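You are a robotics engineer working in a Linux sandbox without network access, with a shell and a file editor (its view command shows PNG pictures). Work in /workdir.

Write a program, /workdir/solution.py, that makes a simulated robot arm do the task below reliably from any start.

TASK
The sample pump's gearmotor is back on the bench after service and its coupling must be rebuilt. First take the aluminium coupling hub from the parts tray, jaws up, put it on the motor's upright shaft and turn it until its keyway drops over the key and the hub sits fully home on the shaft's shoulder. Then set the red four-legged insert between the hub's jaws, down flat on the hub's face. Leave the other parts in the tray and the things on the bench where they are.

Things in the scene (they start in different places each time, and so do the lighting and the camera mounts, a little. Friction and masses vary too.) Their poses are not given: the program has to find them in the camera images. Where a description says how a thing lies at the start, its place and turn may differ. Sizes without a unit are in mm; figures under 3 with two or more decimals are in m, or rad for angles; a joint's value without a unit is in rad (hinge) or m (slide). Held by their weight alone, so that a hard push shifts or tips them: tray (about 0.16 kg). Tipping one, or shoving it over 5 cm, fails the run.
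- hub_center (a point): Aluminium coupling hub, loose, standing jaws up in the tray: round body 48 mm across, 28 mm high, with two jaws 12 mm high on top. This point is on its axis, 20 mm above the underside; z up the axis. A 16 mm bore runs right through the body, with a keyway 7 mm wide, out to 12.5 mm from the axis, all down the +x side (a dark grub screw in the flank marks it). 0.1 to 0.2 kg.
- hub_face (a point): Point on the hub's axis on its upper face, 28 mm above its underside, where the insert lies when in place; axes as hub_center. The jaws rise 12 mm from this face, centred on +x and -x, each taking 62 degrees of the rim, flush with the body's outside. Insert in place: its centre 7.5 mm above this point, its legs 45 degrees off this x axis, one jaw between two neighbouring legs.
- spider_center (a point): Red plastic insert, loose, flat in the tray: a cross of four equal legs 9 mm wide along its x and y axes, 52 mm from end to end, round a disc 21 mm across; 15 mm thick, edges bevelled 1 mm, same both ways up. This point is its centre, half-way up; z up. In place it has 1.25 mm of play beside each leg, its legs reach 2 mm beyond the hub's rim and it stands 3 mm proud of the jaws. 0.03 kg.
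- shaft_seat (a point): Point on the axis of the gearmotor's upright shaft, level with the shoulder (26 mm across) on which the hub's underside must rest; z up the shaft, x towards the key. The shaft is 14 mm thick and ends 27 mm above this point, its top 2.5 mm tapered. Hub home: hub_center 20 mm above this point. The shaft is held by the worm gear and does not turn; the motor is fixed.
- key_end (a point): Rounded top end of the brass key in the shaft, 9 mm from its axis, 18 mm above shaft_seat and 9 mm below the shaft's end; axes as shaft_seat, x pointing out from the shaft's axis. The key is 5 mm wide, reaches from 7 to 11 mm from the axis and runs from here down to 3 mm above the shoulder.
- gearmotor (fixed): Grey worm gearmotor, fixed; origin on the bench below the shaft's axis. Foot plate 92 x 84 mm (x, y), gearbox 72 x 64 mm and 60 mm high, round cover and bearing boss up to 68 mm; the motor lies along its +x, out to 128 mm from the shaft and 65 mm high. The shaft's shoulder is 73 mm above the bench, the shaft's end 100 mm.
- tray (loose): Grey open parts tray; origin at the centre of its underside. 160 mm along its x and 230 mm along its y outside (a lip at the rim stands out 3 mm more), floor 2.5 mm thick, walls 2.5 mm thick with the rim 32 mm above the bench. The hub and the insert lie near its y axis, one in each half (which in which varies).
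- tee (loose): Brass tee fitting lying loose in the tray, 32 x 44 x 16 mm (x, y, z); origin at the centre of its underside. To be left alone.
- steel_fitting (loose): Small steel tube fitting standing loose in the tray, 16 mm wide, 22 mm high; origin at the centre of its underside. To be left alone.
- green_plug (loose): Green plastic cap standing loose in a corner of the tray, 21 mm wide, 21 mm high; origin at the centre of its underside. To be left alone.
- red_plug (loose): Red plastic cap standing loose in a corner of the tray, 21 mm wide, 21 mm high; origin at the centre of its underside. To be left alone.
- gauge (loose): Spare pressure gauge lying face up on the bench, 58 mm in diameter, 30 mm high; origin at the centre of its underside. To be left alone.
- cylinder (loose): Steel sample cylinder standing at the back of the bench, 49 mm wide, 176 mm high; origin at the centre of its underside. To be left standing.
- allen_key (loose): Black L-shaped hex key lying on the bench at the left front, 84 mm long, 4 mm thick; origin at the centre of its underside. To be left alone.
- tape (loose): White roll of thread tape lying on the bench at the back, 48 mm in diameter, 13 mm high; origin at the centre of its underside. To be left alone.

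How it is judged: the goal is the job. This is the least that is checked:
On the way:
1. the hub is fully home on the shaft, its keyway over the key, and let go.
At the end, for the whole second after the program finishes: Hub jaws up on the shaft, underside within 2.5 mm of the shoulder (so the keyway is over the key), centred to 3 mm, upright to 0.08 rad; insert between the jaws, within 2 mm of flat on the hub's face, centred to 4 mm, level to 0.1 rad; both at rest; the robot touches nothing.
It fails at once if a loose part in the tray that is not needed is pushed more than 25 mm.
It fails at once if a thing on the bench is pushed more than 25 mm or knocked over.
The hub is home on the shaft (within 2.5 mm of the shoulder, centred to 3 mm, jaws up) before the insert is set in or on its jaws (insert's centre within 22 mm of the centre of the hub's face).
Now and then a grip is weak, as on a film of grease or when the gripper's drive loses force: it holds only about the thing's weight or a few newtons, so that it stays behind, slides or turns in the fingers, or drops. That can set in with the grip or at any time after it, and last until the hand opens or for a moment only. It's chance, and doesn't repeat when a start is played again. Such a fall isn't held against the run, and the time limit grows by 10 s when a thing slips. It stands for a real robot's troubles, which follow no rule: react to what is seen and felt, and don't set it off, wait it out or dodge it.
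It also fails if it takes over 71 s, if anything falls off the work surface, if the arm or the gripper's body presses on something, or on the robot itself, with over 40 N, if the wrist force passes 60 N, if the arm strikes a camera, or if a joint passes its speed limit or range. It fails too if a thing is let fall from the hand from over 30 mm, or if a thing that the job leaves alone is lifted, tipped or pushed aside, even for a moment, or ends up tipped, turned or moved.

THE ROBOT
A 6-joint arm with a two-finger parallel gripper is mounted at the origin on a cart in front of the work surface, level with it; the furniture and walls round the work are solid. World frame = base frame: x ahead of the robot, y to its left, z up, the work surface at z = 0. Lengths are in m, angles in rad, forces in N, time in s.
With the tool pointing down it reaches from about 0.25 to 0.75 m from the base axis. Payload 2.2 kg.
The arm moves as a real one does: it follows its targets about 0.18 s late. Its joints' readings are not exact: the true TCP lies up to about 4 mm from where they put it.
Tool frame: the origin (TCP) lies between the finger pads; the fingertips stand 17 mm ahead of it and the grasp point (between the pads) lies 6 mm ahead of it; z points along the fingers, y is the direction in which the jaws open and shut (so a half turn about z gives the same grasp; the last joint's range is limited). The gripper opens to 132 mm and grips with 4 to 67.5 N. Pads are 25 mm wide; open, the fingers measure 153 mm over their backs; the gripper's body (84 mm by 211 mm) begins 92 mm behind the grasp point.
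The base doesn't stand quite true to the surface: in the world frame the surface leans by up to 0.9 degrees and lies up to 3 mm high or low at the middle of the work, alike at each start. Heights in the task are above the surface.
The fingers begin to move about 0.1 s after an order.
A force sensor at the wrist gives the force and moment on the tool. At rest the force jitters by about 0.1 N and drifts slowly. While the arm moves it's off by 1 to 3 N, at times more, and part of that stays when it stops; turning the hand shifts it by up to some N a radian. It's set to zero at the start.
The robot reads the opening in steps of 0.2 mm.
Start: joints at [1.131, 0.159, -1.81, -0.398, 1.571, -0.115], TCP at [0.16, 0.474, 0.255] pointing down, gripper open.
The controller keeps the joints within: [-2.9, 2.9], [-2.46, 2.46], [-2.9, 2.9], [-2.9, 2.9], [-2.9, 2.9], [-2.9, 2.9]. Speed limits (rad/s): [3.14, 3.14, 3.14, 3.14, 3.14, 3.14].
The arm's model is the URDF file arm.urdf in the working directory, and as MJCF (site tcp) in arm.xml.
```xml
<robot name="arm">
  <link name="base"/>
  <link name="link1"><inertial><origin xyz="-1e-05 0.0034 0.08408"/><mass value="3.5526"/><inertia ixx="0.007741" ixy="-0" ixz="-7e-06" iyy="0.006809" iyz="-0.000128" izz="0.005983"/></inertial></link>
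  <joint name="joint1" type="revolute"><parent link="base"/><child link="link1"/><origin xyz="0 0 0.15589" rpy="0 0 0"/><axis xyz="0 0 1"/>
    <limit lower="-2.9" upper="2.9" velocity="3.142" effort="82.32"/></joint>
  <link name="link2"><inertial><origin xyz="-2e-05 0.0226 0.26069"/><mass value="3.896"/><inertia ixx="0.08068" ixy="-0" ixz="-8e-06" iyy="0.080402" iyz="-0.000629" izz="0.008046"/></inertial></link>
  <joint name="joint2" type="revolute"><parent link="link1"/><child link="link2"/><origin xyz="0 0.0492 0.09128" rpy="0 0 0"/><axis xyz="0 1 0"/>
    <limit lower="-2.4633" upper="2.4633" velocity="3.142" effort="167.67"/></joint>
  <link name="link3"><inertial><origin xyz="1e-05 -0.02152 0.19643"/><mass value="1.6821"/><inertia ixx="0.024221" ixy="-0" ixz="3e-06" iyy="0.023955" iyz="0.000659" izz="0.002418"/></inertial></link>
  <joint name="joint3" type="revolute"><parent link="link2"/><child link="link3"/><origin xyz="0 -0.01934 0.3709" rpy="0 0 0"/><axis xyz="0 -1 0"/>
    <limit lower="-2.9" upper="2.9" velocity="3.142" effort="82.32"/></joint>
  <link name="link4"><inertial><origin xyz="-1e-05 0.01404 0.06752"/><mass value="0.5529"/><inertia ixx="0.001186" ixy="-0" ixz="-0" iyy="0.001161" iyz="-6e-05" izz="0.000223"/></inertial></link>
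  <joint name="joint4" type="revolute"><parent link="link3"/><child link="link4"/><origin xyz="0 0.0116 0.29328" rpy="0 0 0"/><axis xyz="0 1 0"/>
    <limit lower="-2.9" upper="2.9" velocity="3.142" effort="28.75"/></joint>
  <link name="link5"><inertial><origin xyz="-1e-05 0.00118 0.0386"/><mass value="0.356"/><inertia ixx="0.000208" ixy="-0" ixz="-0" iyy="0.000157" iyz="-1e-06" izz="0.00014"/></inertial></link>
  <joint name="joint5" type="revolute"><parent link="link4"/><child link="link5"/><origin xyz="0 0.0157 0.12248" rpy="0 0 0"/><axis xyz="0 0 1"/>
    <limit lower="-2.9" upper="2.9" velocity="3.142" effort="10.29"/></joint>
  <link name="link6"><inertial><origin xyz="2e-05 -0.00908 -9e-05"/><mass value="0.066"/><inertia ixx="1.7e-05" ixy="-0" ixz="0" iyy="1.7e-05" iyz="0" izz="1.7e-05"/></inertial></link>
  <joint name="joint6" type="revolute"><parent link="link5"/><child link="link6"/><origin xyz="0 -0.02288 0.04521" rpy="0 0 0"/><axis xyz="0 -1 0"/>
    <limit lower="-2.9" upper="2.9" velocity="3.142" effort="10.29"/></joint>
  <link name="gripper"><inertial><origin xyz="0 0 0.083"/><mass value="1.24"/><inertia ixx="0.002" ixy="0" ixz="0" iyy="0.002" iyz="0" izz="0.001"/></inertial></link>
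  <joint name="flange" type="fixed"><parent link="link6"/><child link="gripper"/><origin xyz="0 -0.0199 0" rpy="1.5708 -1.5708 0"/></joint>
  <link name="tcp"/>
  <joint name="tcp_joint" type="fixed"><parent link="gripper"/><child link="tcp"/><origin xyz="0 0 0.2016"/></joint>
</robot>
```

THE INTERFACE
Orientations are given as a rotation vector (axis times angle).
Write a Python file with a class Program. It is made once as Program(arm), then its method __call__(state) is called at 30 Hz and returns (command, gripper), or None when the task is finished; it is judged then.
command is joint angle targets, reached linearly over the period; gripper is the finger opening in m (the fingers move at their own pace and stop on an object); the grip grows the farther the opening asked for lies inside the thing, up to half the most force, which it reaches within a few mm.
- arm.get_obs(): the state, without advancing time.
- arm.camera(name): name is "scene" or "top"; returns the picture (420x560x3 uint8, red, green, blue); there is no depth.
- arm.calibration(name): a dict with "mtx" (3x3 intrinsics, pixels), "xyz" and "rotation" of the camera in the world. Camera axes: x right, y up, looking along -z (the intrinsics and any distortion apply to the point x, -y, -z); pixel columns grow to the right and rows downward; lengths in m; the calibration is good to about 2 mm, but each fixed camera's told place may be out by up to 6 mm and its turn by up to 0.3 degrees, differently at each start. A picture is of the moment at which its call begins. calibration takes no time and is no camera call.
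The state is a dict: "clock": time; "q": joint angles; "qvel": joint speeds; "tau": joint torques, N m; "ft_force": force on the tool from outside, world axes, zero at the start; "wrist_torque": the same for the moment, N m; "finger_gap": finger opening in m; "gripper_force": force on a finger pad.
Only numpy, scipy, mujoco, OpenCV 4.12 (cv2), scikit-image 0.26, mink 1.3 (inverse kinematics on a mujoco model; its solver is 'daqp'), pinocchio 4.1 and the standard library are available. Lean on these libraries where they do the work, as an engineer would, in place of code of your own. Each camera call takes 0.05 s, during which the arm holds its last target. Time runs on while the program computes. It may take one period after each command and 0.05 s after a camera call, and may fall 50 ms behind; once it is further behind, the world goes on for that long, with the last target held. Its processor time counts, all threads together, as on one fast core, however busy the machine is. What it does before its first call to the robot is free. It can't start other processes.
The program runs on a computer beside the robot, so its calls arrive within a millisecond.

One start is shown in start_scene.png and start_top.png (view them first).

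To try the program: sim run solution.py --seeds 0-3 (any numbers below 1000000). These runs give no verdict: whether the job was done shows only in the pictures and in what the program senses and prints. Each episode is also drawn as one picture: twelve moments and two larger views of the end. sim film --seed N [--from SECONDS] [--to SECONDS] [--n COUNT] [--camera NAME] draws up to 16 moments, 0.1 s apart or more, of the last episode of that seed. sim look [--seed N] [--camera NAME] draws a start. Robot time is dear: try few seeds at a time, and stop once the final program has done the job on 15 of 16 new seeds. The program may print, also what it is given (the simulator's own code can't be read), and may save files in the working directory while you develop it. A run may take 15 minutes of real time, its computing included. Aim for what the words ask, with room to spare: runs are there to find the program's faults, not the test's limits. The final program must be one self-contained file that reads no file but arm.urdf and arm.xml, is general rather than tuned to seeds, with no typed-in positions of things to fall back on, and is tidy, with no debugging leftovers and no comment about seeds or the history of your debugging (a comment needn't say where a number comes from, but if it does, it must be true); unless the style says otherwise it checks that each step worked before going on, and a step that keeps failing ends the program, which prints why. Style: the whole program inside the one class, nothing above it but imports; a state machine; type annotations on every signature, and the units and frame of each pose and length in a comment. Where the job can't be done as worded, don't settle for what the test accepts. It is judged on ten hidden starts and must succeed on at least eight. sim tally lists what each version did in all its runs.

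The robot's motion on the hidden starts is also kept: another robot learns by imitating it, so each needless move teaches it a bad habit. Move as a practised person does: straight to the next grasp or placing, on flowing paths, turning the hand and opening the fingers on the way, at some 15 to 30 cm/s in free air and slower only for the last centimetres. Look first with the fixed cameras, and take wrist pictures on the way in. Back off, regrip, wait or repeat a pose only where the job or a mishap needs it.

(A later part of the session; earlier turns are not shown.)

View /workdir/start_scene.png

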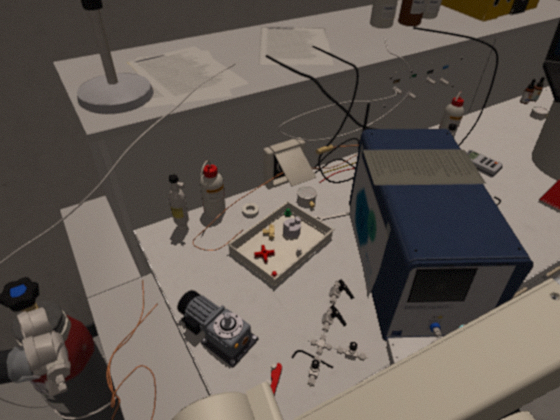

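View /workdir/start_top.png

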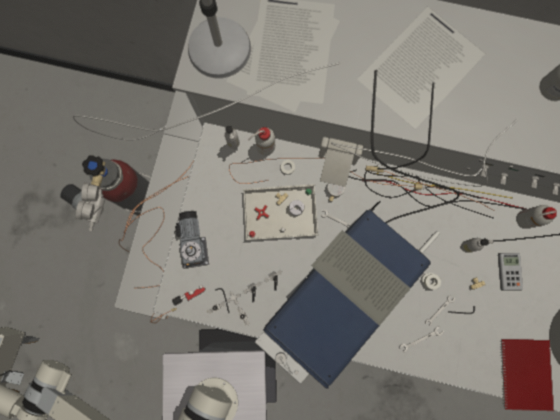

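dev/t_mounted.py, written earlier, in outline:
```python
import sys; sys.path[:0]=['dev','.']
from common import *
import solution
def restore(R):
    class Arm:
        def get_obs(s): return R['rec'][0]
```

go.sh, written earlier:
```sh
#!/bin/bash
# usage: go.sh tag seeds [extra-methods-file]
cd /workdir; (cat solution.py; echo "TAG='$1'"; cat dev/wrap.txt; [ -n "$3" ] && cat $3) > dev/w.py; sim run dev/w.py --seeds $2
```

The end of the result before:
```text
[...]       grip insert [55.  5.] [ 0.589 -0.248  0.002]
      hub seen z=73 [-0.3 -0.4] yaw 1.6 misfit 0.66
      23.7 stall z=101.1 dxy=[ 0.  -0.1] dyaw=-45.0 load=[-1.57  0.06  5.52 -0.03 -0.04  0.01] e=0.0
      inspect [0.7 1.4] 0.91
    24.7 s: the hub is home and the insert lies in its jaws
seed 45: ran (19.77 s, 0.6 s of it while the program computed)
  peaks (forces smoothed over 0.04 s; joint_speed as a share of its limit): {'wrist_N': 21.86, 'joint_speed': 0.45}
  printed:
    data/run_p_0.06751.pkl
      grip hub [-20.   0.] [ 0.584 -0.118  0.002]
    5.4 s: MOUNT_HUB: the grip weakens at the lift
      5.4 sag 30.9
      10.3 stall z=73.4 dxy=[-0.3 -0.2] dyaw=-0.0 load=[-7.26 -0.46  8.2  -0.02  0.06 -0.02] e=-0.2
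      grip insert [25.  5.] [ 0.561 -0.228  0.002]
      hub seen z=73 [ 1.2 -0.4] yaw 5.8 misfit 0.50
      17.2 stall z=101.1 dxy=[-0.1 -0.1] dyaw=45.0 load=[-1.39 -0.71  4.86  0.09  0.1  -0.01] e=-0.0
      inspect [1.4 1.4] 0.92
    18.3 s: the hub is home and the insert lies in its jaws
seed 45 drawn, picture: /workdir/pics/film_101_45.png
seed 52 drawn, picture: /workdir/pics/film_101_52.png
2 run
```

```bash
cd /workdir && python - <<'EOF'
import ast,re
src=open('/workdir/solution.py').read(); t=ast.parse(src)
for n in ast.walk(t):
    if isinstance(n,ast.FunctionDef):
        if n.returns is None or any(a.annotation is None for a in n.args.args if a.arg!='self'): print('unannotated',n.name)
        if src.count(n.name)<2 and not n.name.startswith('__'): print('unused',n.name)
        used={x.id for x in ast.walk(n) if isinstance(x,ast.Name) and isinstance(x.ctx,ast.Load)}
        for v in {x.id for x in ast.walk(n) if isinstance(x,ast.Name) and isinstance(x.ctx,ast.Store)}|{a.arg for a in n.args.args}:
            if v not in used and v not in('_','self'): print('unused var',n.name,v)
for n in t.body[-1].body:
    if isinstance(n,ast.Assign):
        for x in ast.walk(n.targets[0]):
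            if isinstance(x,ast.Name) and 'self.'+x.id not in src: print('unused const',x.id)
print(re.findall(r'(?i)seed|debug|todo',src), len(src.splitlines()))
EOF
sed -n 236,330p solution.py; md5sum solution.py; sim run solution.py --seeds 200-203
```

```text
[] 1308

    def _take_hub(self) -> Generator[None, None, State]:
        """Grips the hub across its body."""
        turn = self._where("shaft")[3] - self._where("hub")[3]
        yaw, lean = self._choose_grip(self.HUB, np.radians(np.arange(-180, 180, 10)), turn)
        self.first_grip = self.first_grip or (yaw, lean)
        yield from self._reach(self.HUB, yaw, lean, sightings=[0.36, 0.25, 0.14, 0.07])
        yield from self._grip(self.HUB)
        return self.State.MOUNT_HUB

    def _mount_hub(self) -> Generator[None, None, State]:
        """Lowers the hub onto the shaft, keyway over the key, and feels for the way if it stops short."""
        shaft = self._where("shaft")
        yield from self._carry(np.r_[shaft[:2], self.SHAFT_END + 0.005, shaft[3]])
        ledges, past_key = (self.SHAFT_END, self.KEY_END, self.SHOULDER), self.KEY_END - 0.006
        turned_round = False
        while (height := (yield from self._press(ledges))) > past_key:
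            if not self._firm():
                self._note("the hub slides in the fingers")
                yield from self._regrip(self.hand)
            elif height > self.SHAFT_END - 0.004:
                self._note("the bore missed the shaft")
                hub, towards = self._part_pose(self.hand), self._contact_point()
                yield from self._hop(np.r_[hub[:2] + 0.0025 * towards / np.hypot(*towards), self.SHAFT_END, hub[3]])
            else:
                self._note("the keyway missed the key")
                outcome = self.Turned.FREE
                if turned_round or self.may_have_slid:
                    outcome = yield from self._turn_pressed((0.5, -0.5, 0.0))
                if outcome is self.Turned.HELD and self.may_have_slid:
                    break  # it may be home, having slid down in the fingers
                if outcome is self.Turned.FREE:
                    yield from self._turn_hub_round()
                    turned_round = True
        self.hub_is_home = self._firm() and height < past_key
        self.mounted = np.r_[self.landing[:2], self.SHOULDER, self._part_pose(self.hand)[3]]
        yield from self._let_go()
        return self.State.TAKE_INSERT

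    def _return_hub(self) -> Generator[None, None, State]:
        """Lifts a hub that hangs aslant off the key and stands it where it first stood, so that it rights itself."""
        spot, (yaw, lean) = self.landmarks[self.first_hub_row], self.first_grip
        across_key = self._placing_yaw(self.target, self._where("shaft"), np.pi)  # pads on the flanks that stay upright
        yield from self._reach(self.HUB, across_key, lean, sightings=[])
        yield from self._grip(self.HUB)
        yield from self._hop(np.r_[self._part_pose(self.hand)[:2], self.SHAFT_END, self._where("hub")[3]])
        yield from self._carry(np.r_[spot[:2], 0.018, yaw + self.held[3]])
        yield from self._press((0.01, self.TRAY_FLOOR))
        yield from self._let_go()
        return self.State.LOOK_AGAIN

    def _take_insert(self) -> Generator[None, None, State]:
        """Grips the insert by the ends of two opposite legs, once the hub is known to be home."""
        insert = self._where("insert")
        yaws = self._wrap(insert[3] + np.arange(4) * np.pi / 2)
        yaw, lean = self._choose_grip(self.INSERT, yaws, self.mounted[3] + np.pi / 4 - insert[3])
        yield from self._reach(self.INSERT, yaw, lean, sightings=[])
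        if insert[2] < self.SHOULDER:  # otherwise the insert and the hand hide the hub
            self._check_hub()
        yield from self._grip(self.INSERT)
        self.held[3] = 0.0  # the pads square the insert's legs to the hand
        return self.State.SET_INSERT

    def _set_insert(self) -> Generator[None, None, State]:
        """Lowers the insert between the jaws, and feels for the way if it lands on them."""
        yield from self._carry(np.r_[self.mounted[:2], self.JAW_TOP + 0.005, self.mounted[3] + np.pi / 4])
        centre = self._part_pose(self.target)
        shifts = itertools.cycle(0.0025 * np.array([(1, 0), (-1, 0), (0, 1), (0, -1)]))
        while (yield from self._press((self.JAW_TOP, self.HUB_FACE))) > self.JAW_TOP - 0.004:
            self._note("the insert rests on the jaws")
            if not self._firm():
                yield from self._regrip(self.hand)
                continue
            outcome = yield from self._turn_pressed((0.25, -0.25))
            if outcome is self.Turned.HELD:
                break
            if outcome is self.Turned.FREE:
                yield from self._hop(np.r_[centre[:2] + next(shifts), self.JAW_TOP, centre[3]])
        yield from self._let_go()
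        return self.State.INSPECT

    def _inspect(self) -> Generator[None, None, State]:
        """Lifts the hand clear and checks in the scene camera that the insert lies in the jaws."""
        clear = np.r_[self.target[:2], self.JAW_TOP + 0.1, self.target[3]]
        yield from self._travel(lambda: clear, clear[2], gently=False)
        yield from self._settle(0.01)
        view = self._view(self.SCENE, self.arm.camera("scene").astype(np.float32))
        pose, score = self._search(view, self.shapes["coupling"], self.mounted, 0.043, 0.015, [self.mounted[3]],
                                   [(1, 1), (0, 0)], feature="red", cell=0.0007, margin=10)
        if score < 0.65 or np.linalg.norm(pose[:2] - self.mounted[:2]) > 0.003:
            raise self.Mishap("the insert is not seen to lie in the jaws")
        return self.State.DONE

    def _look_again(self) -> Generator[None, None, State]:
        """After a mishap: clears the cameras' view, finds the parts anew and picks up the job."""
09f8af29e15fa4eeb20ae0bd513dece0  solution.py
seed 200: ran (19.72 s, 0.62 s of it while the program computed)
  peaks (forces smoothed over 0.04 s; joint_speed as a share of its limit): {'wrist_N': 7.28, 'joint_speed': 0.47}
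  printed:
    12.7 s: SET_INSERT: the grip weakens at the lift
    18.4 s: the hub is home and the insert lies in its jaws
seed 201: ran (20.62 s, 0.48 s of it while the program computed)
  peaks (forces smoothed over 0.04 s; joint_speed as a share of its limit): {'wrist_N': 10.4, 'joint_speed': 0.44}
  printed:
    19.3 s: the hub is home and the insert lies in its jaws
seed 202: ran (18.57 s, 0.57 s of it while the program computed)
  peaks (forces smoothed over 0.04 s; joint_speed as a share of its limit): {'wrist_N': 13.05, 'joint_speed': 0.25}
  printed:
    17.2 s: the hub is home and the insert lies in its jaws
seed 203: ran (19.89 s, 0.62 s of it while the program computed)
  peaks (forces smoothed over 0.04 s; joint_speed as a share of its limit): {'wrist_N': 12.02, 'joint_speed': 0.55}
  printed:
    8.7 s: MOUNT_HUB: the bore missed the shaft
    10.6 s: MOUNT_HUB: the bore missed the shaft
    12.6 s: MOUNT_HUB: the bore missed the shaft
    14.7 s: MOUNT_HUB: the bore missed the shaft
    16.6 s: MOUNT_HUB: the bore missed the shaft
    18.6 s: MOUNT_HUB: the bore missed the shaft
    18.6 s: stopped in MOUNT_HUB: this step keeps failing
seed 200 drawn, picture: /workdir/pics/film_105_200.png
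seed 201 drawn, picture: /workdir/pics/film_105_201.png
seed 202 drawn, picture: /workdir/pics/film_105_202.png
seed 203 drawn, picture: /workdir/pics/film_105_203.png
4 run
```

View /workdir/pics/film_105_203.png

```bash
cd /workdir && printf '    MAX_MISHAPS=3\n    def _contact_point(s):\n        c=super()._contact_point(); print("  contact",(c*1e3).round(1)); return c\n' > dev/f6.txt; dev/go.sh q 203 dev/f6.txt
```

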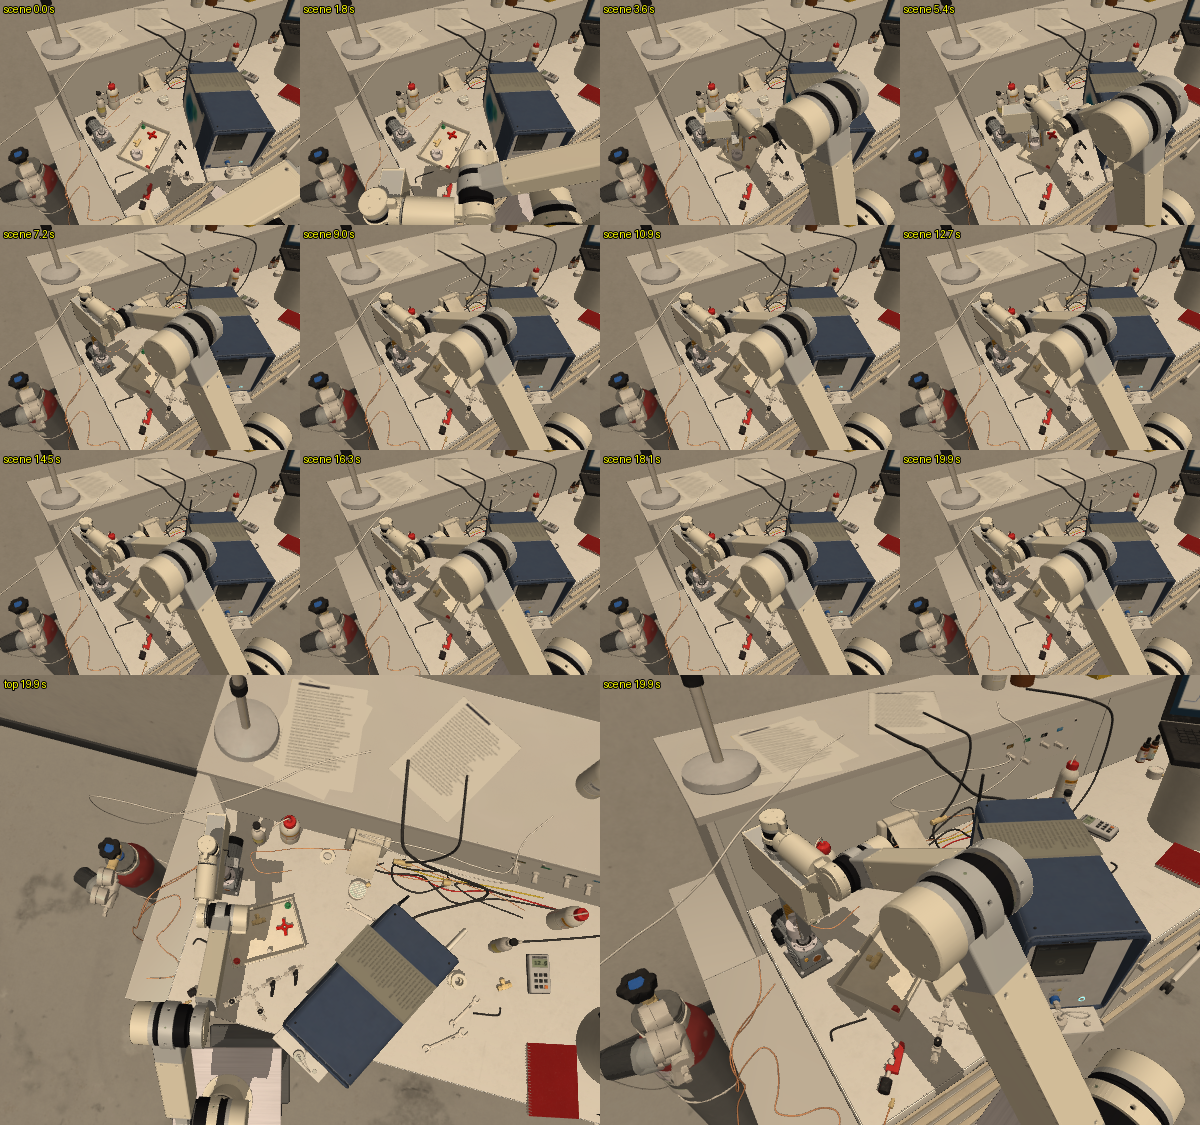

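```text
seed 203: ran (12.89 s, 0.62 s of it while the program computed)
  peaks (forces smoothed over 0.04 s; joint_speed as a share of its limit): {'wrist_N': 10.11, 'joint_speed': 0.55}
  printed:
    data/run_q_0.10078.pkl
      grip hub [-40.   0.] [ 0.488 -0.028  0.002]
    4.9 s: MOUNT_HUB: the grip weakens at the lift
      4.9 sag 27.9
      9.4 stall z=99.4 dxy=[ 0.1 -0. ] dyaw=0.0 load=[-1.42  0.04  7.15 -0.02  0.04 -0.01] e=-0.1
    9.4 s: MOUNT_HUB: the bore missed the shaft
      contact [-5.5 -2.3]
      11.5 stall z=99.5 dxy=[-0.1  0.1] dyaw=0.1 load=[ 0.33  1.65  6.95 -0.14  0.17 -0.01] e=-0.1
    11.5 s: MOUNT_HUB: the bore missed the shaft
    11.5 s: stopped in MOUNT_HUB: this step keeps failing
seed 203 drawn, picture: /workdir/pics/film_106_203.png
1 run
```

```bash
cd /workdir && OMP_NUM_THREADS=1 python - <<'EOF'
import sys; sys.path[:0]=['dev','.']
from t_mounted import *
R=pickle.load(open('data/run_q_0.10078.pkl','rb')); sh=R['lm'][0]; P=restore(R); print(R['lm'],R['corr']*1e3)
print([(s[0],s[4],(P._project(P._view(s[0]),np.r_[R['lm'][s[4]][:2],s[3][2]] if s[4]>=0 else s[3])-s[1]).round(2),(1/np.diag(s[2])).round(2)) for s in R['sight']])
for l in R['rec'][::3]:
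    if 8.4<l['clock']:
        F=l['ft_force']-l['tare'][:3]; M=l['wrist_torque']-l['tare'][3:]
        print('%.2f'%l['clock'],(l['part'][:3]-sh[:3])*1e3,np.degrees(l['hand'][3]).round(),'lead',(l['target']-l['hand'])[:3]*1e3,'F',F.round(1),'Mraw',M,'M',M-np.cross([0,0,-.2266],F))
T=[]
for (n,o,im,c),what in ((R['shots'][0],0),(R['shots'][1],0),(R['shots'][-2],0),(R['shots'][0],2),(R['shots'][1],2),(R['shots'][1],1)):
    v=P._view(int(n=='top')); p=R['lm'][what]; u,w=P._project(v,p[:3]+[0,0,.09 if what==0 else .02]).round().astype(int); H=28 if n=='scene' else 18
    x=cv2.resize(np.clip(im[w-H:w+H,u-H:u+H]*1.3,0,255).astype(np.uint8),(560,560),interpolation=cv2.INTER_CUBIC)
    for s in P.shapes[('shaft','insert','hub')[what]]:
        for r in s.rings: cv2.polylines(x,[((P._project(v,P._placed(r,s.top,p))-[u-H-.5,w-H-.5])*280/H).astype(np.int32)],True,(255,0,0))
    T.append(x)
cv2.imwrite('/tmp/a.png',np.vstack([np.hstack(T[:3]),np.hstack(T[3:])])[...,::-1])
EOF
OMP_NUM_THREADS=1 python dev/t_sight2.py 'data/run_q*' old
```

View /tmp/a.png

View /tmp/b.png

```text
[[ 0.67  0.02  0.   -0.35]
 [ 0.52 -0.16  0.    0.17]
 [ 0.49 -0.03  0.   -2.52]] [[-5.06  5.39 -3.27 -0.39  3.82  2.75]
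 [ 0.72 -1.46 -0.87 -2.13 -0.77 -2.24]]
[(0, 0, array([0.05, 0.  ]), array([0.15, 0.15])), (1, 0, array([-0.05, -0.05]), array([0.15, 0.15])), (0, 1, array([-0.03, -0.2 ]), array([0.15, 0.15])), (1, 1, array([-0.11,  0.16]), array([0.15, 0.15])), (0, 2, array([-0.03,  0.18]), array([0.15, 0.15])), (1, 2, array([ 0.19, -0.09]), array([0.15, 0.15])), (0, -1, array([0.27, 0.22]), array([0.52, 0.57])), (0, -1, array([-0.71,  0.24]), array([0.47, 1.02])), (0, -1, array([0.42, 0.05]), array([0.42, 0.8 ]))]
8.43 [  1.78  -0.32 115.26] 84.0 lead [-1.78  0.32 -9.83] F [-1.1 -5.  -0.1] Mraw [ 0.21 -0.06 -0.03] M [ 1.34 -0.31 -0.03]
8.53 [  0.66  -0.09 109.77] 84.0 lead [-0.66  0.09 -6.77] F [ 0.   0.  -0.1] Mraw [ 0.    0.01 -0.  ] M [ 0.    0.02 -0.  ]
8.62 [  0.37  -0.01 106.4 ] 84.0 lead [-0.37  0.01 -4.88] F [ 0.2 -0.1  0.3] Mraw [0.   0.01 0.  ] M [0.02 0.06 0.  ]
8.72 [  0.3    0.   103.97] 84.0 lead [-0.3  -0.   -3.94] F [ 0.1 -0.3 -0.2] Mraw [-0.  0. -0.] M [ 0.07  0.03 -0.  ]
8.82 [  0.2    0.   102.03] 84.0 lead [-0.2 -0.  -3.5] F [-0.3  0.2  0.2] Mraw [-0.  0. -0.] M [-0.05 -0.06 -0.  ]
8.93 [  0.15  -0.   100.37] 84.0 lead [-0.15  0.   -3.83] F [-0.1  0.4 -0.1] Mraw [-0.   -0.01 -0.01] M [-0.09 -0.02 -0.01]
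9.03 [ 0.72 -0.01 99.48] 84.0 lead [-0.72  0.01 -1.89] F [-0.8  0.2  5.1] Mraw [-0.02  0.23 -0.01] M [-0.06  0.05 -0.01]
9.12 [ 1.33 -0.03 99.45] 84.0 lead [-1.33  0.03 -2.45] F [-1.4  0.   7. ] Mraw [-0.01  0.34 -0.  ] M [-0.02  0.02 -0.  ]
9.22 [ 1.39 -0.04 99.45] 84.0 lead [-1.39  0.04 -3.06] F [-1.2  0.   6.7] Mraw [-0.01  0.35  0.  ] M [-0.02  0.08  0.  ]
9.32 [ 1.5  -0.05 99.46] 84.0 lead [-1.5   0.05 -3.66] F [-1.4  0.1  7. ] Mraw [-0.01  0.35 -0.01] M [-0.03  0.04 -0.01]
9.43 [ 1.99 -0.07 99.4 ] 84.0 lead [-2.2  -0.21 -0.17] F [-1.8  0.2 10.2] Mraw [-0.02  0.47 -0.01] M [-0.07  0.06 -0.01]
9.53 [ 2.04 -0.08 99.4 ] 84.0 lead [-2.49 -0.56  4.2 ] F [-1.6  0.  10.3] Mraw [-0.02  0.43 -0.01] M [-0.02  0.08 -0.01]
9.62 [ 1.97 -0.08 99.41] 84.0 lead [-2.57 -0.78  7.07] F [ 2.1 -0.2 10.5] Mraw [-0.04 -0.4   0.01] M [-0.01  0.07  0.01]
9.72 [ 0.44  0.01 99.39] 84.0 lead [-1.11 -0.98  8.45] F [1.7 0.1 8. ] Mraw [-0.1  -0.31  0.01] M [-0.12  0.06  0.01]
9.82 [-1.59  0.14 99.48] 84.0 lead [ 0.91 -1.12  8.52] F [ 1.4 -0.6  4.1] Mraw [-0.03 -0.18  0.01] M [0.1  0.14 0.01]
9.93 [-3.33  0.26 99.81] 85.0 lead [ 2.65 -1.24  8.19] F [-0.   0.4 -0.5] Mraw [ 0.    0.02 -0.01] M [-0.08  0.02 -0.01]
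10.03 [ -2.85   0.25 102.18] 85.0 lead [ 2.17 -1.24  5.82] F [-0.   0.2 -0.2] Mraw [-0.01 -0.   -0.  ] M [-0.06 -0.01 -0.  ]
10.12 [ -1.7    0.2  104.97] 85.0 lead [ 1.02 -1.19  3.03] F [-0.  -0.4  0. ] Mraw [ 0.01 -0.02  0.01] M [ 0.11 -0.02  0.01]
10.22 [ -1.24   0.18 106.44] 85.0 lead [ 0.55 -1.17  1.56] F [ 0.2 -0.6 -0.4] Mraw [ 0.   -0.02  0.01] M [0.14 0.02 0.01]
10.32 [ -1.06   0.17 107.1 ] 85.0 lead [ 0.37 -1.16  0.9 ] F [-0.1 -0.2 -0. ] Mraw [ 0.01 -0.01  0.  ] M [ 0.07 -0.02  0.  ]
10.43 [ -0.93   0.17 107.47] 85.0 lead [ 0.24 -1.16  0.53] F [ 0.1 -0.3 -0.1] Mraw [0.01 0.   0.01] M [0.08 0.03 0.01]
10.53 [ -0.83   0.17 107.7 ] 85.0 lead [ 0.15 -1.15 -1.7 ] F [-0.1 -0.  -0.2] Mraw [ 0.  0. -0.] M [ 0.01 -0.01 -0.  ]
10.62 [ -0.82   0.17 107.73] 85.0 lead [ 0.14 -1.15 -4.73] F [-0.1  0.1 -0. ] Mraw [ 0.    0.   -0.01] M [-0.02 -0.03 -0.01]
10.72 [ -0.76   0.16 107.75] 85.0 lead [ 0.08 -1.15 -6.24] F [-0.2  0.3 -0.1] Mraw [0.   0.03 0.  ] M [-0.07 -0.03  0.  ]
10.82 [  1.08   0.05 108.96] 85.0 lead [-1.76 -1.04 -8.92] F [0.4 0.2 0.2] Mraw [-0.    0.01 -0.  ] M [-0.04  0.09 -0.  ]
10.93 [  2.    -0.   108.15] 85.0 lead [-2.68 -0.98 -9.52] F [-0.3  0.1  0.4] Mraw [-0.01 -0.01 -0.01] M [-0.03 -0.07 -0.01]
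11.03 [  0.61   0.05 103.81] 85.0 lead [-1.29 -1.03 -7.16] F [-0.5 -0.1 -0.3] Mraw [ 0.01 -0.    0.01] M [ 0.03 -0.11  0.01]
11.12 [ -0.11   0.06 100.36] 85.0 lead [-0.57 -1.05 -6.22] F [ 0.3 -0.3 -0. ] Mraw [0.01 0.01 0.01] M [0.07 0.07 0.01]
11.22 [ 1.11 -0.42 99.43] 84.0 lead [-1.81 -0.55 -1.5 ] F [-0.1  0.8  7.5] Mraw [ 0.09  0.24 -0.02] M [-0.11  0.22 -0.02]
11.32 [ 1.23 -0.59 99.46] 84.0 lead [-1.94 -0.37 -2.1 ] F [0.2 1.6 7.1] Mraw [ 0.24  0.09 -0.02] M [-0.13  0.14 -0.02]
11.43 [ 1.23 -0.59 99.46] 84.0 lead [-1.93 -0.35 -2.71] F [0.5 1.4 6.9] Mraw [ 0.22  0.1  -0.01] M [-0.08  0.2  -0.01]
data/run_q_0.10078.pkl
   [0.32 0.23 0.19] n 2 misfit inf resid px [-1.27  0.11] sig px*10 [6654.81 6844.84]
   [0.38 0.13 0.17] n 338 misfit 0.59 resid px [0.41 0.16] sig px*10 [0.36 0.43]
   [0.46 0.01 0.14] n 475 misfit 0.87 resid px [-0.8   0.72] sig px*10 [0.34 0.9 ]
   [ 0.49 -0.03  0.08] n 413 misfit 1.03 resid px [0.52 0.06] sig px*10 [0.35 0.67]
```

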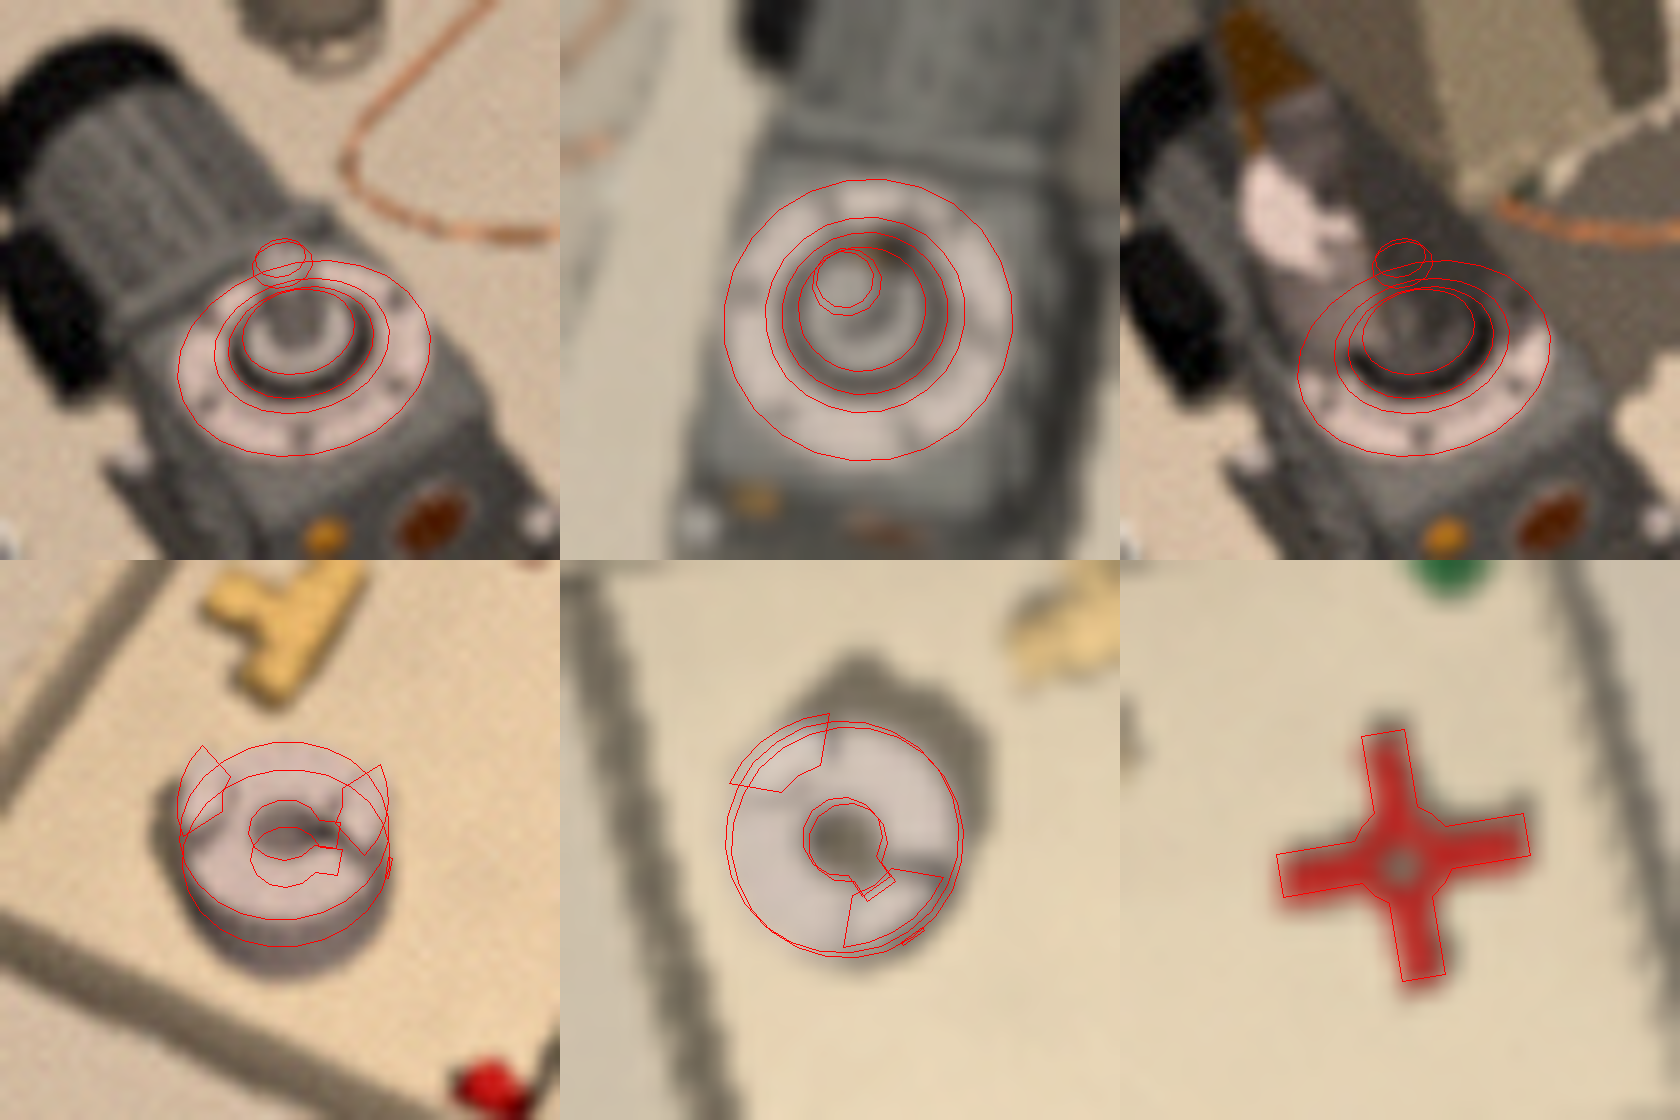

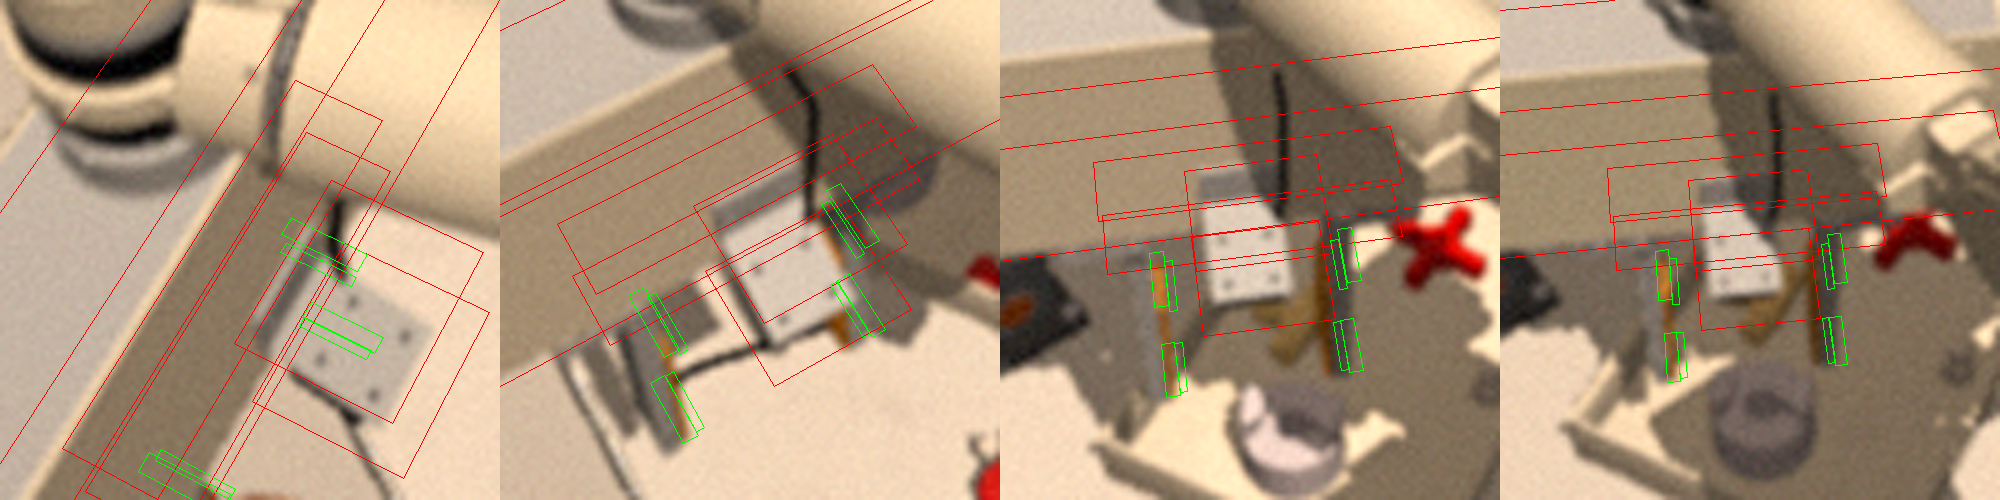

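```bash
cd /workdir && cat > dev/t_pad.py <<'EOF'
import sys,time; sys.path[:0]=['dev','.']
from t_mounted import *
seen=set(); D=[]
for f in sorted(glob.glob('data/run_*'))[::-1]:
    if f[-11:] in seen: continue
    seen.add(f[-11:]); R=pickle.load(open(f,'rb')); D.append((f,R))
def feat(image,name):
    r,g,b=np.moveaxis(image+8,-1,0)
    if name=='rb': return np.clip(np.log(r/b),-.3,1.2),.05
    return solution.Program._feature(image,name)
V=dict(y=('yellow',0,-.25),yr=('yellow',1,-.25),rb=('rb',0,-.25),rbr=('rb',1,-.25),rb0=('rb',0,0),rb5=('rb',0,-.5))
E={k:[] for k in V}; names=[]
for f,R in D:
    P=restore(R); P._feature=feat; Z=np.zeros(6)
    for j,(n,o,im,corr) in enumerate([s for s in R['shots'][2:] if s[0]=='scene'][:4]):
        sc=P._view(0,im.astype(np.float32)); fr=P._hand_frame(o['q']); v=P.View(sc.image,sc.matrix@fr,(sc.eye-fr[:3,3])@fr[:3,:3])
        sh=P._fingers(1000*o['finger_gap'],np.copysign(1,v.eye[1])); tips=[s._replace(top=30) for s in sh]; names.append(f[-13:-4]+'/%d'%j)
        for k,(ft,ratio,back) in V.items():
            w=v._replace(image=(100*(v.image+8)/(P.pictures[0]+8)-8).astype(np.float32)) if ratio else v
            t=time.process_time(); p,s=P._search(w,tips,np.array([.004,.004,0,0]),.015,.02,[0],[(back,back),(1,1)],feature=ft,cell=.001,margin=5); t=time.process_time()-t
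            E[k].append((*(P._project(v,p[:3])-P._project(v,np.zeros(3))),s,t*1e3))
for k,e in E.items():
    e=np.array(e); d=np.hypot(*e[:,:2].T); q=np.array(['q_' not in n for n in names]); print(k,'n',len(d),'within1.5px %.2f'%(d[q]<1.5).mean(),'3px %.2f'%(d[q]<3).mean(),'ms %.0f'%e[:,3].mean(),'score',np.percentile(e[d<3,2],[5,50]),'| bad',[(names[i],e[i,2].round(2)) for i in np.flatnonzero((d>=3)&q)]); print('   q',e[~q,:3].ravel())
EOF
OMP_NUM_THREADS=1 python dev/t_pad.py | sed 's/np.float64//g'
```

```text
y n 84 within1.5px 0.29 3px 0.50 ms 5 score [0.64 0.71] | bad [('p_0.08859/0', (0.44)), ('p_0.08859/1', (0.5)), ('p_0.08859/2', (0.52)), ('p_0.08859/3', (0.53)), ('p_0.06751/2', (0.69)), ('p_0.06751/3', (0.69)), ('o_0.08273/0', (0.24)), ('o_0.08273/2', (0.76)), ('m_0.08975/2', (0.66)), ('j_0.09388/0', (0.69)), ('j_0.09379/0', (0.36)), ('j_0.09379/1', (0.76)), ('j_0.09379/2', (0.76)), ('j_0.09379/3', (0.75)), ('j_0.09143/1', (0.72)), ('j_0.09143/3', (0.65)), ('h_0.09509/1', (0.78)), ('h_0.09509/2', (0.66)), ('h_0.09256/0', (0.38)), ('h_0.09256/1', (0.79)), ('h_0.09256/2', (0.65)), ('f_0.08365/1', (0.75)), ('f_0.08365/3', (0.76)), ('d_0.06837/1', (0.73)), ('d_0.06837/3', (0.71)), ('c_0.10315/0', (0.14)), ('c_0.10315/1', (0.77)), ('c_0.10315/2', (0.68)), ('c_0.10315/3', (0.72)), ('c_0.08697/0', (0.69)), ('c_0.08351/0', (0.74)), ('c_0.07380/0', (0.38)), ('b_0.07440/2', (0.7)), ('b_0.07440/3', (0.72)), ('b_0.07222/2', (0.66)), ('b_0.07222/3', (0.69)), ('a_0.09849/0', (0.32)), ('a_0.09849/1', (0.43)), ('a_0.09849/2', (0.49)), ('a_0.09849/3', (0.48))]
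   q [-20.4    4.71   0.12   0.74   9.25   0.4   -2.91  -6.51   0.81  -2.52  -6.82   0.83]
yr n 84 within1.5px 0.28 3px 0.46 ms 5 score [0.6  0.71] | bad [('p_0.08859/0', (0.53)), ('p_0.08859/1', (0.44)), ('p_0.08859/2', (0.41)), ('p_0.08859/3', (0.32)), ('p_0.06751/2', (0.68)), ('p_0.06751/3', (0.7)), ('o_0.08273/0', (0.14)), ('o_0.08273/2', (0.74)), ('o_0.08273/3', (0.66)), ('m_0.08975/2', (0.65)), ('j_0.09388/1', (0.65)), ('j_0.09379/0', (0.43)), ('j_0.09379/1', (0.73)), ('j_0.09379/2', (0.77)), ('j_0.09379/3', (0.75)), ('j_0.09143/1', (0.71)), ('j_0.09143/2', (0.64)), ('j_0.09143/3', (0.65)), ('h_0.09509/1', (0.78)), ('h_0.09509/2', (0.67)), ('h_0.09256/0', (0.39)), ('h_0.09256/2', (0.66)), ('h_0.09256/3', (0.68)), ('f_0.08365/1', (0.76)), ('f_0.08365/3', (0.76)), ('d_0.06837/1', (0.72)), ('d_0.06837/3', (0.71)), ('c_0.10315/0', (0.13)), ('c_0.10315/1', (0.76)), ('c_0.10315/2', (0.7)), ('c_0.10315/3', (0.7)), ('c_0.08697/0', (0.69)), ('c_0.08697/3', (0.73)), ('c_0.08351/0', (0.72)), ('c_0.07380/0', (0.4)), ('b_0.07440/2', (0.69)), ('b_0.07440/3', (0.71)), ('b_0.07222/2', (0.66)), ('b_0.07222/3', (0.7)), ('a_0.09849/0', (0.21)), ('a_0.09849/1', (0.39)), ('a_0.09849/2', (0.35)), ('a_0.09849/3', (0.16))]
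   q [-20.03   6.57   0.12   0.74   9.25   0.4   -2.96  -6.9    0.8   -2.52  -6.82   0.84]
rb n 84 within1.5px 0.35 3px 0.55 ms 4 score [0.53 0.71] | bad [('p_0.08859/0', (0.36)), ('p_0.08859/2', (0.42)), ('p_0.08859/3', (0.45)), ('p_0.06751/2', (0.7)), ('p_0.06751/3', (0.69)), ('o_0.08273/0', (0.18)), ('o_0.08273/2', (0.77)), ('m_0.08975/2', (0.66)), ('j_0.09388/0', (0.68)), ('j_0.09388/3', (0.69)), ('j_0.09379/0', (0.36)), ('j_0.09379/1', (0.76)), ('j_0.09379/2', (0.75)), ('j_0.09143/1', (0.72)), ('h_0.09509/1', (0.77)), ('h_0.09509/2', (0.67)), ('h_0.09256/0', (0.39)), ('h_0.09256/2', (0.66)), ('f_0.08365/1', (0.76)), ('f_0.08365/3', (0.74)), ('d_0.06837/1', (0.72)), ('c_0.10315/0', (0.13)), ('c_0.10315/1', (0.77)), ('c_0.10315/2', (0.71)), ('c_0.10315/3', (0.73)), ('c_0.08697/0', (0.69)), ('c_0.08697/1', (0.63)), ('c_0.08351/0', (0.74)), ('c_0.08351/1', (0.68)), ('c_0.07380/0', (0.36)), ('b_0.07440/2', (0.71)), ('b_0.07440/3', (0.69)), ('b_0.07222/3', (0.69)), ('a_0.09849/0', (0.21)), ('a_0.09849/1', (0.38)), ('a_0.09849/2', (0.39))]
   q [-20.4    4.71   0.11   0.22   9.54   0.41  -2.91  -6.51   0.8   -2.48  -6.46   0.82]
rbr n 84 within1.5px 0.35 3px 0.51 ms 4 score [0.52 0.72] | bad [('p_0.08859/0', (0.48)), ('p_0.08859/1', (0.35)), ('p_0.08859/2', (0.48)), ('p_0.08859/3', (0.32)), ('p_0.06751/2', (0.7)), ('p_0.06751/3', (0.7)), ('o_0.08273/2', (0.78)), ('o_0.08273/3', (0.69)), ('m_0.08975/2', (0.66)), ('j_0.09388/1', (0.73)), ('j_0.09379/0', (0.43)), ('j_0.09379/1', (0.74)), ('j_0.09379/3', (0.74)), ('j_0.09143/1', (0.72)), ('h_0.09509/1', (0.77)), ('h_0.09509/2', (0.69)), ('h_0.09256/0', (0.39)), ('h_0.09256/2', (0.71)), ('h_0.09256/3', (0.7)), ('f_0.08365/1', (0.77)), ('f_0.08365/3', (0.73)), ('d_0.06837/1', (0.73)), ('d_0.06837/3', (0.69)), ('c_0.10315/0', (0.14)), ('c_0.10315/1', (0.77)), ('c_0.10315/2', (0.72)), ('c_0.10315/3', (0.72)), ('c_0.08697/0', (0.72)), ('c_0.08697/3', (0.74)), ('c_0.08351/0', (0.7)), ('c_0.07380/0', (0.37)), ('b_0.07440/2', (0.69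)), ('b_0.07440/3', (0.73)), ('b_0.07222/2', (0.66)), ('b_0.07222/3', (0.7)), ('a_0.09849/0', (0.17)), ('a_0.09849/1', (0.34)), ('a_0.09849/2', (0.37)), ('a_0.09849/3', (0.2))]
   q [-20.4    4.71   0.12   0.22   9.54   0.41  -2.96  -6.9    0.8   -2.52  -6.82   0.83]
rb0 n 84 within1.5px 0.34 3px 0.46 ms 4 score [0.65 0.71] | bad [('p_0.08859/0', (0.35)), ('p_0.08859/1', (0.38)), ('p_0.08859/2', (0.37)), ('p_0.08859/3', (0.4)), ('p_0.06751/2', (0.71)), ('p_0.06751/3', (0.68)), ('o_0.08273/0', (0.21)), ('o_0.08273/2', (0.76)), ('o_0.08273/3', (0.71)), ('m_0.08975/2', (0.65)), ('m_0.08975/3', (0.56)), ('j_0.09388/3', (0.69)), ('j_0.09379/0', (0.36)), ('j_0.09379/1', (0.76)), ('j_0.09379/2', (0.74)), ('j_0.09379/3', (0.72)), ('j_0.09143/1', (0.72)), ('h_0.09509/0', (0.51)), ('h_0.09509/1', (0.8)), ('h_0.09509/2', (0.65)), ('h_0.09256/0', (0.38)), ('h_0.09256/1', (0.79)), ('h_0.09256/2', (0.64)), ('f_0.08365/1', (0.75)), ('f_0.08365/3', (0.77)), ('d_0.06837/1', (0.73)), ('c_0.10315/0', (0.13)), ('c_0.10315/1', (0.78)), ('c_0.10315/2', (0.7)), ('c_0.10315/3', (0.72)), ('c_0.08697/0', (0.69)), ('c_0.08697/1', (0.6)), ('c_0.08351/0', (0.74)), ('c_0.08351/1', (0.68)), ('c_0.08351/2', (0.65)), ('c_0.07380/0', (0.35)), ('b_0.07440/2', (0.7)), ('b_0.07440/3', (0.67)), ('b_0.07222/3', (0.7)), ('a_0.09849/0', (0.2)), ('a_0.09849/1', (0.34)), ('a_0.09849/2', (0.32)), ('a_0.09849/3', (0.31))]
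   q [-22.28   7.86   0.12   0.22   9.54   0.4   -2.96  -6.9    0.81  -2.52  -6.82   0.83]
rb5 n 84 within1.5px 0.31 3px 0.55 ms 4 score [0.52 0.68] | bad [('p_0.08859/0', (0.36)), ('p_0.08859/2', (0.43)), ('p_0.08859/3', (0.47)), ('p_0.06751/2', (0.67)), ('p_0.06751/3', (0.68)), ('o_0.08273/0', (0.16)), ('m_0.08975/2', (0.64)), ('j_0.09388/0', (0.65)), ('j_0.09388/3', (0.68)), ('j_0.09379/0', (0.34)), ('j_0.09379/2', (0.72)), ('j_0.09143/1', (0.69)), ('h_0.09509/1', (0.72)), ('h_0.09509/2', (0.66)), ('h_0.09256/0', (0.38)), ('h_0.09256/2', (0.65)), ('f_0.08365/1', (0.74)), ('f_0.08365/3', (0.69)), ('d_0.06837/1', (0.68)), ('c_0.10315/0', (0.13)), ('c_0.10315/1', (0.73)), ('c_0.10315/2', (0.68)), ('c_0.10315/3', (0.7)), ('c_0.08697/0', (0.66)), ('c_0.08697/1', (0.63)), ('c_0.08351/0', (0.72)), ('c_0.08351/1', (0.66)), ('c_0.07380/0', (0.36)), ('b_0.07440/2', (0.68)), ('b_0.07440/3', (0.68)), ('b_0.07222/0', (0.69)), ('b_0.07222/2', (0.64)), ('b_0.07222/3', (0.66)), ('a_0.09849/0', (0.22)), ('a_0.09849/1', (0.43)), ('a_0.09849/2', (0.45))]
   q [-20.02   4.09   0.09   0.22   9.54   0.41  -2.62  -0.88   0.77  -2.44  -6.09   0.77]
```

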